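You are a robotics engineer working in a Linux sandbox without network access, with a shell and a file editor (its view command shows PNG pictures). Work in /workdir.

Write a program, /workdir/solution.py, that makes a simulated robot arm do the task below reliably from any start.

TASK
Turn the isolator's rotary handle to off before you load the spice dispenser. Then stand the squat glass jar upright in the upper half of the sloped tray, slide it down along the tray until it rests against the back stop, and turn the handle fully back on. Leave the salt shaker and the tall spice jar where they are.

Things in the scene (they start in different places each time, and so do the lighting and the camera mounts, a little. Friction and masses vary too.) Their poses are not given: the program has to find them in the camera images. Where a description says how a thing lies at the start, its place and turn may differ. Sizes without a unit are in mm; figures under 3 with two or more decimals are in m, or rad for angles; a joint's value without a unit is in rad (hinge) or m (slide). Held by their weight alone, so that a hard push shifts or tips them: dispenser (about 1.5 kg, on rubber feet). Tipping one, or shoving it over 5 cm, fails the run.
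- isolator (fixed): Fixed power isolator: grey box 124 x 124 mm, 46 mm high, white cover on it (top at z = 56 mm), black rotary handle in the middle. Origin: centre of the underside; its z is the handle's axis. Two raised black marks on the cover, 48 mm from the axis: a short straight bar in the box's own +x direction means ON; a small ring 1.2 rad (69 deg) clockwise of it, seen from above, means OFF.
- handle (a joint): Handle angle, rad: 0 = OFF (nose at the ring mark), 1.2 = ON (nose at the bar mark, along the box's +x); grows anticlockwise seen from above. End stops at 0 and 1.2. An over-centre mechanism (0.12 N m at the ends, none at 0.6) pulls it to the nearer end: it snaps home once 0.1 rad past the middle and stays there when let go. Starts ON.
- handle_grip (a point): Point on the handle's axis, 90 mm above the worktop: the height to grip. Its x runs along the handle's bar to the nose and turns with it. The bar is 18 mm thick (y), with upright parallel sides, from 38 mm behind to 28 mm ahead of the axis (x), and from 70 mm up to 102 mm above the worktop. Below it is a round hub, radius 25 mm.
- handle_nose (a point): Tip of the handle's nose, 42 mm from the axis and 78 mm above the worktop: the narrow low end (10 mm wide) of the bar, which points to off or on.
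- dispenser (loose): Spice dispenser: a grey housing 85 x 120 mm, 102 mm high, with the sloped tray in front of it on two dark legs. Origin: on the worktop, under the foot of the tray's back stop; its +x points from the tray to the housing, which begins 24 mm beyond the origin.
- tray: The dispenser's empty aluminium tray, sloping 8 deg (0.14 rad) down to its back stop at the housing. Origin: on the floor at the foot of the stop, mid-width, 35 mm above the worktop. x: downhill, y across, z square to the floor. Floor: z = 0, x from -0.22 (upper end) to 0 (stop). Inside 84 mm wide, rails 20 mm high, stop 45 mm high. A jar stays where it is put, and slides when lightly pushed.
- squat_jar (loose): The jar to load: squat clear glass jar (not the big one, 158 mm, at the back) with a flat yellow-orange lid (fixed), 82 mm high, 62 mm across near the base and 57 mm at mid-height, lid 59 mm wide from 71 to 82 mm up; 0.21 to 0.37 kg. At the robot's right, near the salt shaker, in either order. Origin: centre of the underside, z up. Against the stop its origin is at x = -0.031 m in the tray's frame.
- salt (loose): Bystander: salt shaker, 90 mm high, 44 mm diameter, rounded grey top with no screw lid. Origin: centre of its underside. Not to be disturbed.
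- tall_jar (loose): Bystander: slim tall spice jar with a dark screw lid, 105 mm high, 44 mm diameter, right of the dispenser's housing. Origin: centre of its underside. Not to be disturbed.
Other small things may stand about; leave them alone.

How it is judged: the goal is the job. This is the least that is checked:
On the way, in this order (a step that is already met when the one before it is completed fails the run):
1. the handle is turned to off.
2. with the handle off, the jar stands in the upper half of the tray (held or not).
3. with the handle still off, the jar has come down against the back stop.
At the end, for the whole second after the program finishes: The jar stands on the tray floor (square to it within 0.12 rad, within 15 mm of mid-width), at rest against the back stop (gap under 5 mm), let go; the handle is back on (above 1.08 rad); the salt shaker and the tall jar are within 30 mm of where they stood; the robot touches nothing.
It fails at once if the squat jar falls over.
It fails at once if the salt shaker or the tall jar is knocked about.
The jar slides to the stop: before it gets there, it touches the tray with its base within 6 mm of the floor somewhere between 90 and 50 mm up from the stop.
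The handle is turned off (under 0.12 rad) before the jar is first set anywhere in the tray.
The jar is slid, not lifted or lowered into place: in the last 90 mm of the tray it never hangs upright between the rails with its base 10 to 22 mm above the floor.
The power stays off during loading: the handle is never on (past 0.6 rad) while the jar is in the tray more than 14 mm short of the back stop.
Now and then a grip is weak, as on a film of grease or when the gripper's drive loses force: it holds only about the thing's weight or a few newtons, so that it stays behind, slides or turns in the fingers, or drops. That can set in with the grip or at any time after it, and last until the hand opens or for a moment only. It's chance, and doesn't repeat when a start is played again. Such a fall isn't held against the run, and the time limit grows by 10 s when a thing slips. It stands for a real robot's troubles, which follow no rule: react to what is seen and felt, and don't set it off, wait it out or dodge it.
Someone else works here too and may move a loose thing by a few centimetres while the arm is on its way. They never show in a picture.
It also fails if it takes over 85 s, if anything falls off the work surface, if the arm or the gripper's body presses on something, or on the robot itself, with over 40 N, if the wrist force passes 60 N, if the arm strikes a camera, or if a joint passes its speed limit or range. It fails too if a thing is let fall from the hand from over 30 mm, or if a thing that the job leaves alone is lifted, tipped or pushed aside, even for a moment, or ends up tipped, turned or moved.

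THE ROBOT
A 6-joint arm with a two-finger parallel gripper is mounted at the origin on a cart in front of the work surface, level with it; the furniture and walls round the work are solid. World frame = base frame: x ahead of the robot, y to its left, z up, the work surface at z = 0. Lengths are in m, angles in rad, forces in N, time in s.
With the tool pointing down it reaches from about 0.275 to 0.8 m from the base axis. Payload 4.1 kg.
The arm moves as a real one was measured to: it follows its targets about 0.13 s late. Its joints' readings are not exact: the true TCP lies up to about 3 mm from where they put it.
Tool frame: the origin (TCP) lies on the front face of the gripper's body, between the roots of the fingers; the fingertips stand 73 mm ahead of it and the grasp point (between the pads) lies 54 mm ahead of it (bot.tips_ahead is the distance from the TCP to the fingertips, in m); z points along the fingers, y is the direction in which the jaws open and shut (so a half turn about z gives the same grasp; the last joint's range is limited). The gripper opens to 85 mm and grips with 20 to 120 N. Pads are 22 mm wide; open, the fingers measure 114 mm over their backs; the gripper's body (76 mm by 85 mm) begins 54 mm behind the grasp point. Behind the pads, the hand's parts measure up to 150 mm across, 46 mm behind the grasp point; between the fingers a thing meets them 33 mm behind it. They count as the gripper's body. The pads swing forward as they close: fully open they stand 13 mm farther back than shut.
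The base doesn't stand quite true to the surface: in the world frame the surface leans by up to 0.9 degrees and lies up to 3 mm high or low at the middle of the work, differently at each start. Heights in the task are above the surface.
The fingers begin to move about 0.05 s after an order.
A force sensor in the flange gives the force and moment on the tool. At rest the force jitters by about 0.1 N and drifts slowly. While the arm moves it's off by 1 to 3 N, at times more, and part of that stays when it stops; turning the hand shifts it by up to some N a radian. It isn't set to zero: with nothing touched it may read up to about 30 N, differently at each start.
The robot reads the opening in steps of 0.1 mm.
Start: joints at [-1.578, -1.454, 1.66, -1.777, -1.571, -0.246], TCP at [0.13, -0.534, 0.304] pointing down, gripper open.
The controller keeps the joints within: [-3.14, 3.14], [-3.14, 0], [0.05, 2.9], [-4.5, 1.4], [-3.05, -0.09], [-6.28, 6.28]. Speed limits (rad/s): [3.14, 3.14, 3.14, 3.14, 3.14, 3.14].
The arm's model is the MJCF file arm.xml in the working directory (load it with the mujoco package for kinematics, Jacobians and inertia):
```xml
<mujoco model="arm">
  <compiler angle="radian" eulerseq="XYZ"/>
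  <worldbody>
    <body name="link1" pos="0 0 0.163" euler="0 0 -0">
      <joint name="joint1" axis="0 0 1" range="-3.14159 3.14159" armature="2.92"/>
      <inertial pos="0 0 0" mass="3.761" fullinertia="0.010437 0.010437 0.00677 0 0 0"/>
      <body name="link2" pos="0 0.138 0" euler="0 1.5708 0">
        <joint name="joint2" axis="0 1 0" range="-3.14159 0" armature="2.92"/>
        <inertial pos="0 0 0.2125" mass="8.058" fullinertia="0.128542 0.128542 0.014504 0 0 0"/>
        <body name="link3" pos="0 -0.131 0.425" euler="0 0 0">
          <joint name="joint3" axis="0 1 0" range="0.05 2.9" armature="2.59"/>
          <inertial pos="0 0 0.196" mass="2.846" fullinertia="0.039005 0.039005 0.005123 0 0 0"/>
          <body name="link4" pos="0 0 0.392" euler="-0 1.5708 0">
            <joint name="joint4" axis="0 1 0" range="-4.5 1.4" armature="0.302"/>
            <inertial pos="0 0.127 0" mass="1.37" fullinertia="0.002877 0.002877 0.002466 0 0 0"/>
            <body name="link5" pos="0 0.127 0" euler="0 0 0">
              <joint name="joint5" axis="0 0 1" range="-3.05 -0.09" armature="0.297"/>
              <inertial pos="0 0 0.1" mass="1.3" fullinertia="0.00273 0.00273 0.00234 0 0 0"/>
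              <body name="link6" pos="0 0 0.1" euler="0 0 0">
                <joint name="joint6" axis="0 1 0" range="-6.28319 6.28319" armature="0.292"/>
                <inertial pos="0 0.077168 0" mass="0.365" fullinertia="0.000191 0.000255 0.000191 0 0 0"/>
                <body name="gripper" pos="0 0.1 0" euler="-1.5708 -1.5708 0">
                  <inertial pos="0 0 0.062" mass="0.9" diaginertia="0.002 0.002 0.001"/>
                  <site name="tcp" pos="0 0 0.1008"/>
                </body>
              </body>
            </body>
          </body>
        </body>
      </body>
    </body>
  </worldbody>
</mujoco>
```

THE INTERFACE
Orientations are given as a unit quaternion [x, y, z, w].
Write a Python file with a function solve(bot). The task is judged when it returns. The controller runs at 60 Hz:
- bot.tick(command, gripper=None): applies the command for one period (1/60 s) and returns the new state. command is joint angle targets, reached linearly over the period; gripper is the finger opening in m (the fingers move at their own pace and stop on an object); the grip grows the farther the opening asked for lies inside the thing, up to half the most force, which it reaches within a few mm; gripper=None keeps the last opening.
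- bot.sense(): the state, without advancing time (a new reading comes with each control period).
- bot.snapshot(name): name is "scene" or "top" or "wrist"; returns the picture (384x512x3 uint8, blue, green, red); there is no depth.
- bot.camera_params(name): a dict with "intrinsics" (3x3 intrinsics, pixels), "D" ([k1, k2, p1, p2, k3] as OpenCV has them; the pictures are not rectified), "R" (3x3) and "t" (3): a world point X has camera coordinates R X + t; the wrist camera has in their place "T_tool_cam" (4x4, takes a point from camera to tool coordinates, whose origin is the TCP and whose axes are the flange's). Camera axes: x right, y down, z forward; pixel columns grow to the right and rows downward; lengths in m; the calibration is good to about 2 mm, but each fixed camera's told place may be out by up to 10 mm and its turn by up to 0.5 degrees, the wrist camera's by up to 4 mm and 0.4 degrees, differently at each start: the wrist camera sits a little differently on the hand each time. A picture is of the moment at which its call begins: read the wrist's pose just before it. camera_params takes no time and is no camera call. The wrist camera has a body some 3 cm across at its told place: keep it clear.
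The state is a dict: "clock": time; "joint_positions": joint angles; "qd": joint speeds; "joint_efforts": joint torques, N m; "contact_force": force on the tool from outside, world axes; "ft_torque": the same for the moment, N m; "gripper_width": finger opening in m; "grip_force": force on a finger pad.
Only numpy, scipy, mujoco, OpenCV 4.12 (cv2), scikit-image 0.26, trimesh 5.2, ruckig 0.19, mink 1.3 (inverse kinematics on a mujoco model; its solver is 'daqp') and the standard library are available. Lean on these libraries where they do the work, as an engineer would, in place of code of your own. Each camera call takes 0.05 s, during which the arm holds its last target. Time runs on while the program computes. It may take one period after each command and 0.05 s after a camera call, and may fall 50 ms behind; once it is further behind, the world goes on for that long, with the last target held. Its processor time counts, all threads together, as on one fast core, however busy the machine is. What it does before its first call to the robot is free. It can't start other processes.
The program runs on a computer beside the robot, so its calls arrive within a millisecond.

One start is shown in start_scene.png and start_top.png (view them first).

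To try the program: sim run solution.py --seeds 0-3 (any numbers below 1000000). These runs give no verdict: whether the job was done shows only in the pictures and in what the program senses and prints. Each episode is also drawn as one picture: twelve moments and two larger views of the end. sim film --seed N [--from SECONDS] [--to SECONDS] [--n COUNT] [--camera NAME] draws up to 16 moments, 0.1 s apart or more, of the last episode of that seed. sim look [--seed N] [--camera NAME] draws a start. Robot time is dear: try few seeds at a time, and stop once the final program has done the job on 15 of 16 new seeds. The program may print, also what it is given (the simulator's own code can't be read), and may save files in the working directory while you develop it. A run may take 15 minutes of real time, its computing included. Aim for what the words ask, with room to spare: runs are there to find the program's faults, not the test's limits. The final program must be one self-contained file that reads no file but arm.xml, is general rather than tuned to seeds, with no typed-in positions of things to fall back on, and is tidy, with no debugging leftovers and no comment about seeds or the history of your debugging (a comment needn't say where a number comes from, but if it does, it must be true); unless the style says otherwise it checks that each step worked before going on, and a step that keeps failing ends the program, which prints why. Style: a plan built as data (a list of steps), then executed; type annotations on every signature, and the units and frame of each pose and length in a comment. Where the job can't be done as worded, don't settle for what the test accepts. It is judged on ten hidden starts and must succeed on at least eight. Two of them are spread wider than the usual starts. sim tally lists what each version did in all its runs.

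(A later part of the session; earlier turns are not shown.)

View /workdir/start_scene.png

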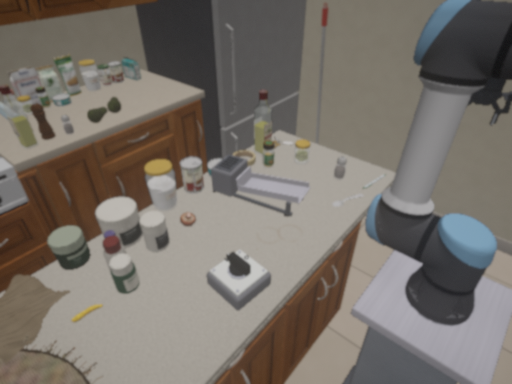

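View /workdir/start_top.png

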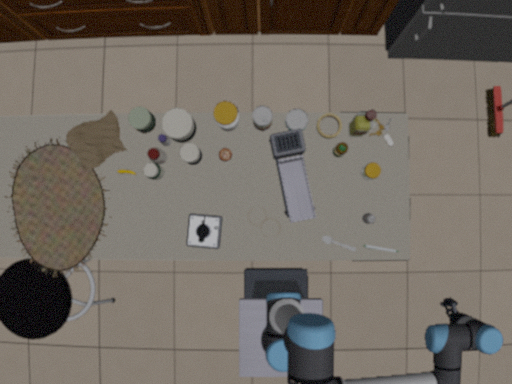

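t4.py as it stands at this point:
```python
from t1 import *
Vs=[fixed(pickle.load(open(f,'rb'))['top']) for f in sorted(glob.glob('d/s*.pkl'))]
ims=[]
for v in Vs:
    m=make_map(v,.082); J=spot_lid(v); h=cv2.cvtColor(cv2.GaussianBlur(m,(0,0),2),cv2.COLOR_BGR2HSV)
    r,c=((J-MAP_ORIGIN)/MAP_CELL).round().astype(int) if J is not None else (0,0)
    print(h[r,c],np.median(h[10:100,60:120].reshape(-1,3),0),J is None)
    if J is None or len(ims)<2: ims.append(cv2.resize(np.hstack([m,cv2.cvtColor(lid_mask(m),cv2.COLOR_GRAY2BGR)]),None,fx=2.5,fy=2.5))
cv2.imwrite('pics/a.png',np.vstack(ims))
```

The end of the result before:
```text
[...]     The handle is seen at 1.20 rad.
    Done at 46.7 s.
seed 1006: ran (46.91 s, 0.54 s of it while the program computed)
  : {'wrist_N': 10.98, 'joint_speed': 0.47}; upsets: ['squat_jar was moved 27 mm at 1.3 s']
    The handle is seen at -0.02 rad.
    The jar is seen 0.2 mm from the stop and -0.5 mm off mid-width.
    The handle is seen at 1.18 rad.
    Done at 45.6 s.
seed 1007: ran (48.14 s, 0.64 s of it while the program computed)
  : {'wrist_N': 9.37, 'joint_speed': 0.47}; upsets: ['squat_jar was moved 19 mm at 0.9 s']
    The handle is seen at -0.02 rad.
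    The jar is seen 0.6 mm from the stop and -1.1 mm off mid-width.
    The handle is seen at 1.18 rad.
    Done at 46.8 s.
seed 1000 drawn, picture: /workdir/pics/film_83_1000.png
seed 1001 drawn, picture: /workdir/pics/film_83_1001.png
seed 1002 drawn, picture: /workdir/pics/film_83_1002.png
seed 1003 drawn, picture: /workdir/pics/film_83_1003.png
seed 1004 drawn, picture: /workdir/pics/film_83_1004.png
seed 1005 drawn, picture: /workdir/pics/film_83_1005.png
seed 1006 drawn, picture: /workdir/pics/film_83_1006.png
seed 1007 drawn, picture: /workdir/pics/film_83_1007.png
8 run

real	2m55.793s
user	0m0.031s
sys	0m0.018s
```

```bash
cd /workdir; sim run solution.py --seeds 1008-1015 | grep -v -e printed -e drawn | sed 's/peaks (.*limit)//'; sim tally solution.py | tail -3; python - <<'E'
import cv2,glob,numpy as np
I=[]
for s in range(1000,1016):
    im=cv2.imread(glob.glob(f'pics/film_*_{s}.png')[0]); a=im[790:990,740:1090]; w=cv2.resize(im[760:1000,170:380],(175,200))
    I.append(cv2.putText(np.hstack([w,a]),str(s),(3,14),0,.5,(0,0,255),1))
cv2.imwrite('pics/a.png',np.vstack([np.hstack(I[i:i+4]) for i in range(0,16,4)]))
E
```

View /workdir/pics/a.png

```text
seed 1008: ran (66.4 s, 0.67 s of it while the program computed)
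  : {'wrist_N': 8.43, 'joint_speed': 0.47}; upsets: ['squat_jar was moved 19 mm at 1.1 s']
    The handle is seen at -0.02 rad.
    23.3 s: 'lift the jar' failed: the jar has slipped in the fingers
    31.8 s: 'lift the jar' failed: the jar has slipped in the fingers
    The jar is seen -0.2 mm from the stop and 1.1 mm off mid-width.
    The handle is seen at 1.18 rad.
    Done at 65.1 s.
seed 1009: ran (47.47 s, 0.77 s of it while the program computed)
  : {'wrist_N': 10.97, 'joint_speed': 0.47}; upsets: ['squat_jar was moved 32 mm at 1.1 s']
    The handle is seen at -0.04 rad.
    The jar is seen -0.7 mm from the stop and 0.0 mm off mid-width.
    The handle is seen at 1.20 rad.
    Done at 46.2 s.
seed 1010: ran (55.06 s, 0.71 s of it while the program computed)
  : {'wrist_N': 9.01, 'joint_speed': 0.47}
    The handle is seen at -0.02 rad.
    22.4 s: 'lift the jar' failed: the jar has slipped in the fingers
    The jar is seen 0.7 mm from the stop and -0.4 mm off mid-width.
    The handle is seen at 1.18 rad.
    Done at 53.8 s.
seed 1011: ran (47.09 s, 0.66 s of it while the program computed)
  : {'wrist_N': 9.92, 'joint_speed': 0.48}; upsets: ['squat_jar was moved 32 mm at 16.9 s']
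    The handle is seen at 0.02 rad.
    The jar is seen 0.5 mm from the stop and -0.9 mm off mid-width.
    The handle is seen at 1.20 rad.
    Done at 45.8 s.
seed 1012: ran (48.02 s, 0.67 s of it while the program computed)
  : {'wrist_N': 9.64, 'joint_speed': 0.47}
    The handle is seen at -0.02 rad.
    The jar is seen 0.5 mm from the stop and -0.0 mm off mid-width.
    The handle is seen at 1.20 rad.
    Done at 46.7 s.
seed 1013: ran (47.83 s, 0.6 s of it while the program computed)
  : {'wrist_N': 9.18, 'joint_speed': 0.51}; upsets: ['squat_jar was moved 30 mm at 16.7 s']
    The handle is seen at -0.00 rad.
    The jar is seen 0.2 mm from the stop and -0.7 mm off mid-width.
    The handle is seen at 1.20 rad.
    Done at 46.5 s.
seed 1014: ran (46.53 s, 0.43 s of it while the program computed)
  : {'wrist_N': 8.36, 'joint_speed': 0.47}
    The handle is seen at -0.00 rad.
    The jar is seen 0.3 mm from the stop and -0.0 mm off mid-width.
    The handle is seen at 1.20 rad.
    Done at 45.2 s.
seed 1015: ran (46.8 s, 0.65 s of it while the program computed)
  : {'wrist_N': 10.24, 'joint_speed': 0.47}; upsets: ['squat_jar was moved 29 mm at 1.2 s']
    The handle is seen at -0.02 rad.
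    The jar is seen 1.3 mm from the stop and -0.3 mm off mid-width.
    The handle is seen at 1.22 rad.
    Done at 45.5 s.
8 run
version 12, inj_e.py: 1 runs, on seeds 21; peak wrist force 10 N, highest fall 0 mm, largest shift of a thing to be left alone 0 mm
version 13, inj_f.py: 1 runs, on seeds 14; peak wrist force 12 N, highest fall 0 mm, largest shift of a thing to be left alone 0 mm
version 14, solution.py as it stands: 16 runs, on seeds 1000-1015; peak wrist force 11 N, highest fall 0 mm, largest shift of a thing to be left alone 0 mm
```

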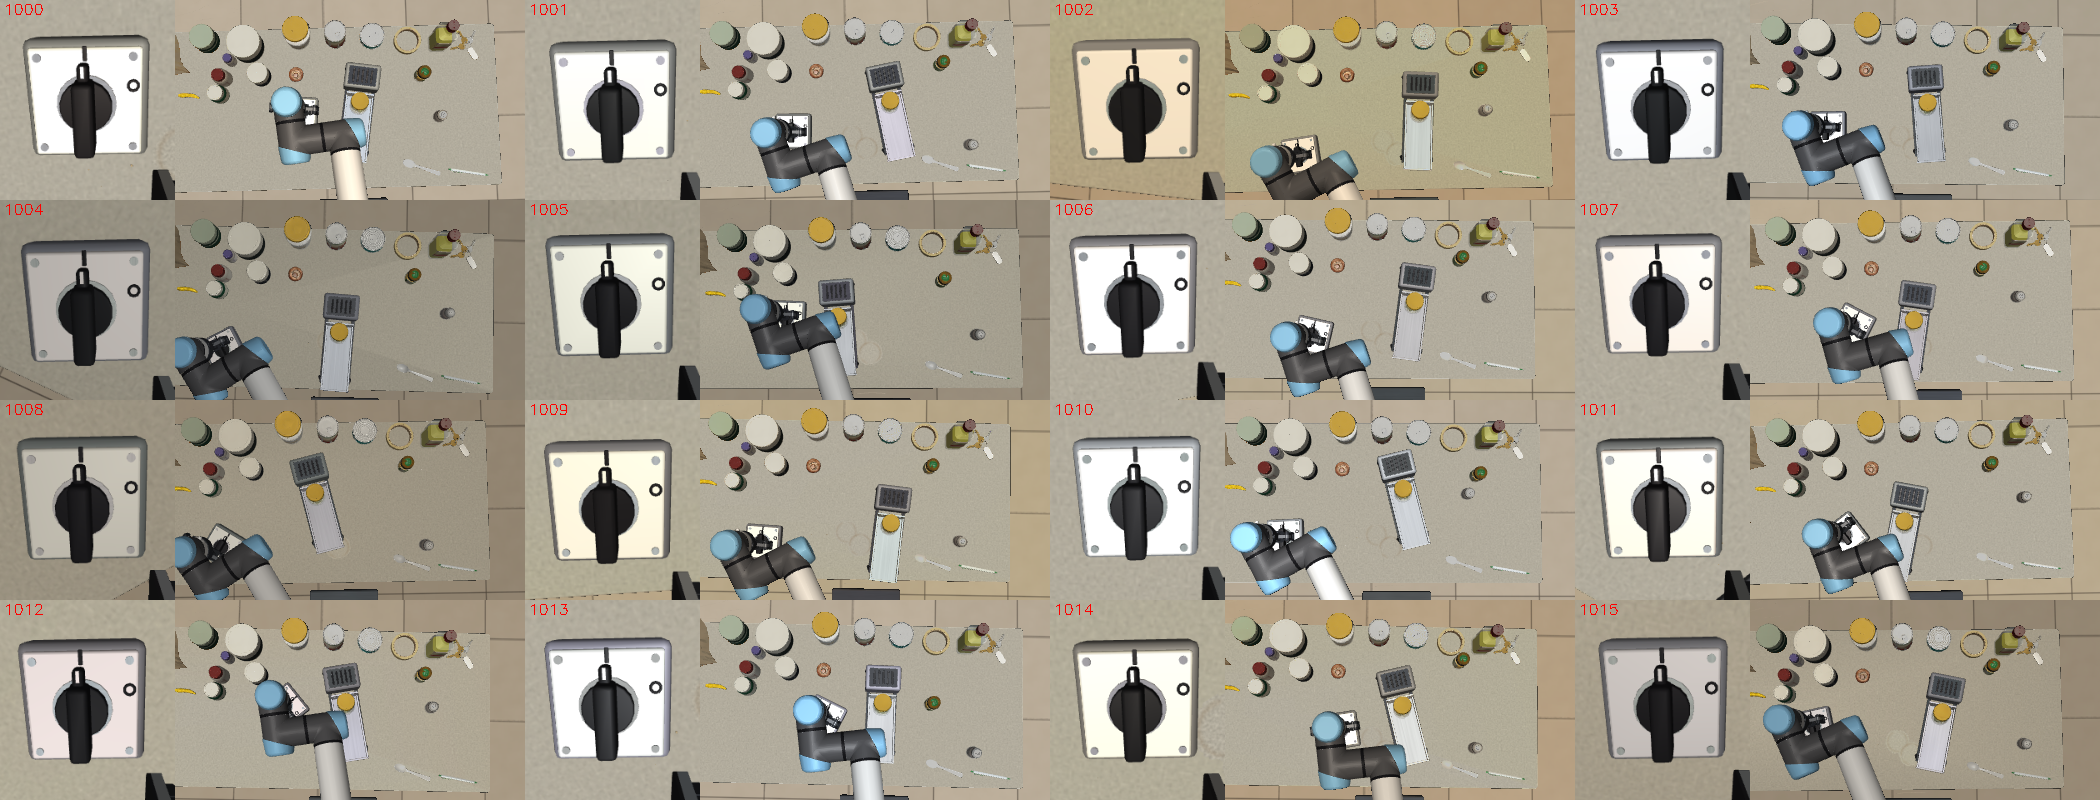

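```bash
cd /workdir; sim film --seed 1008 --from 21 --to 32.5 --n 16 --camera wrist; sim film --seed 1010 --from 20.9 --to 23.2 --n 8 --camera wrist
```

```text
picture: /workdir/pics/part_2_1008.png
picture: /workdir/pics/part_3_1010.png
```

View /workdir/pics/part_2_1008.png

View /workdir/pics/part_3_1010.png

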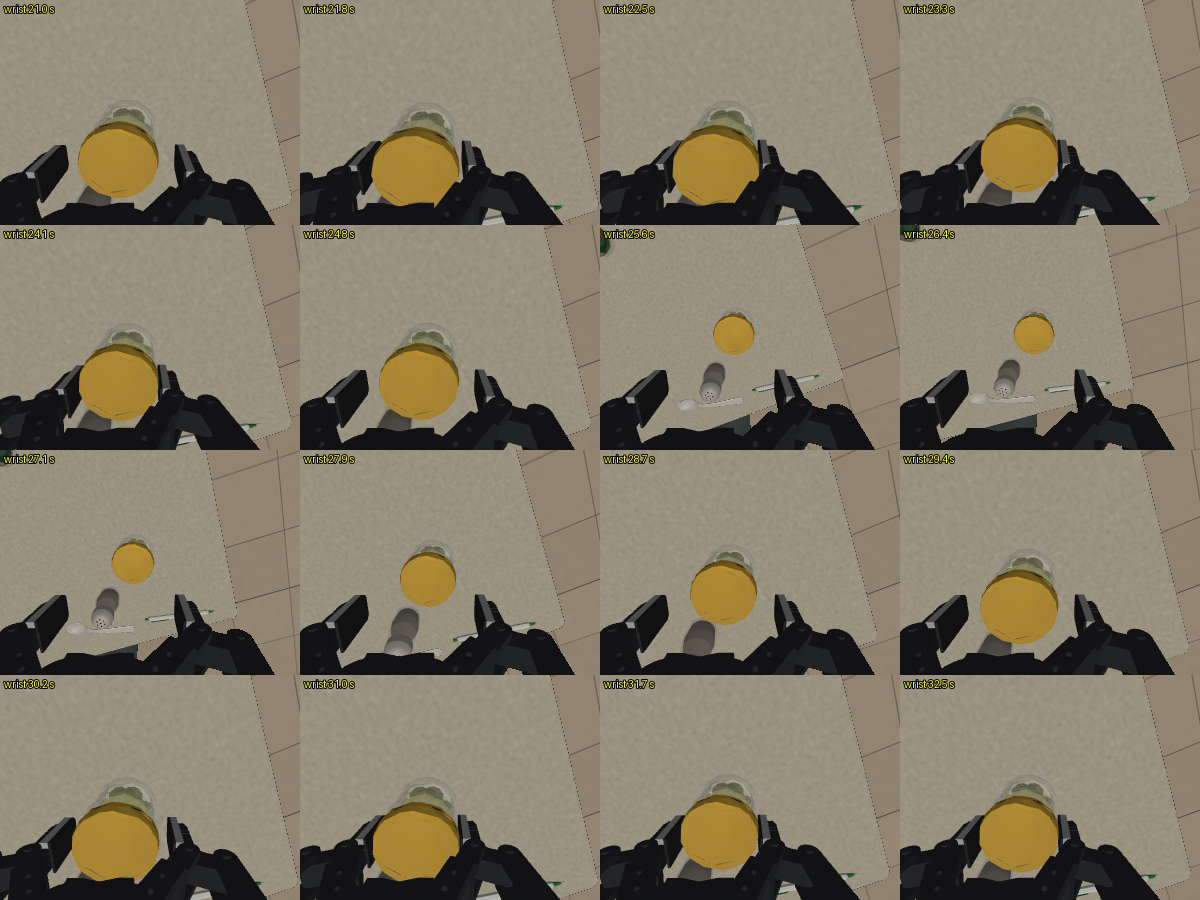

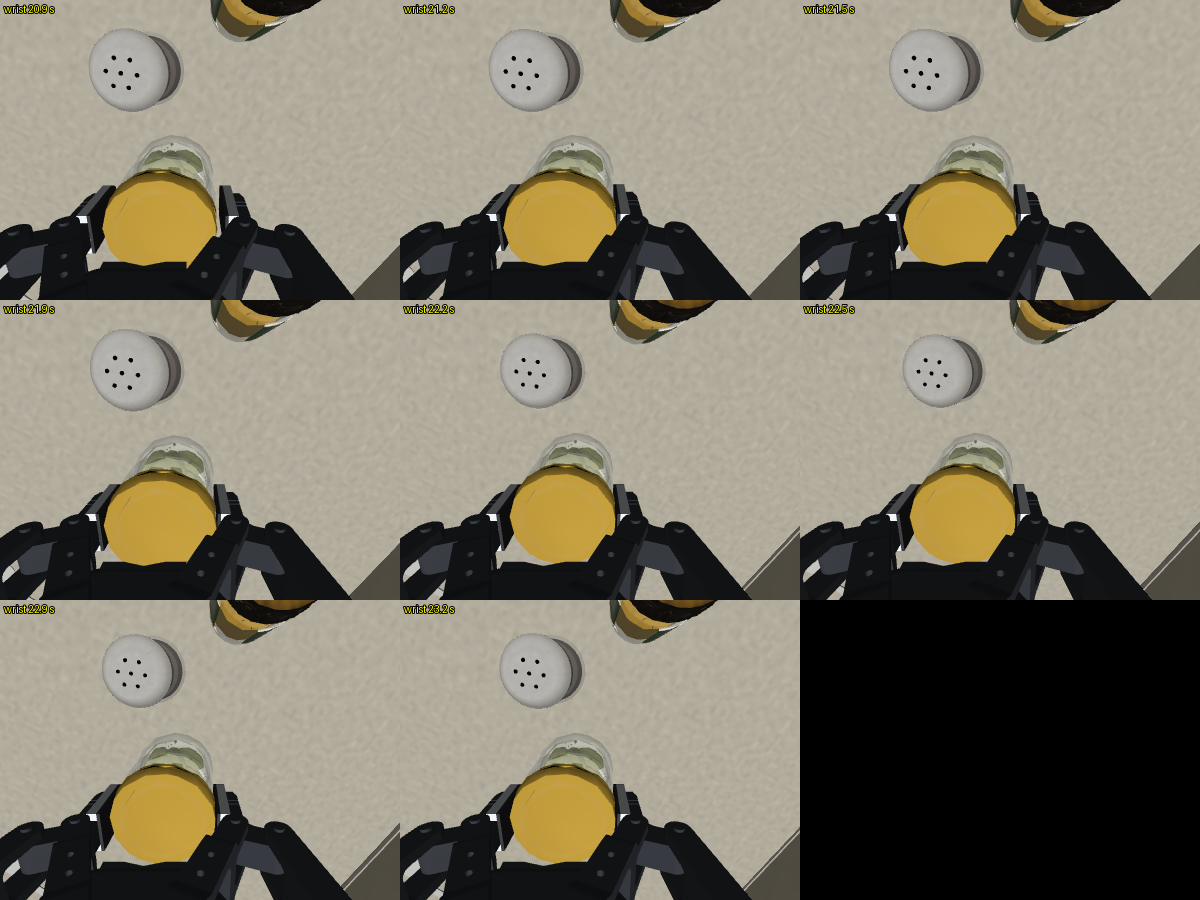

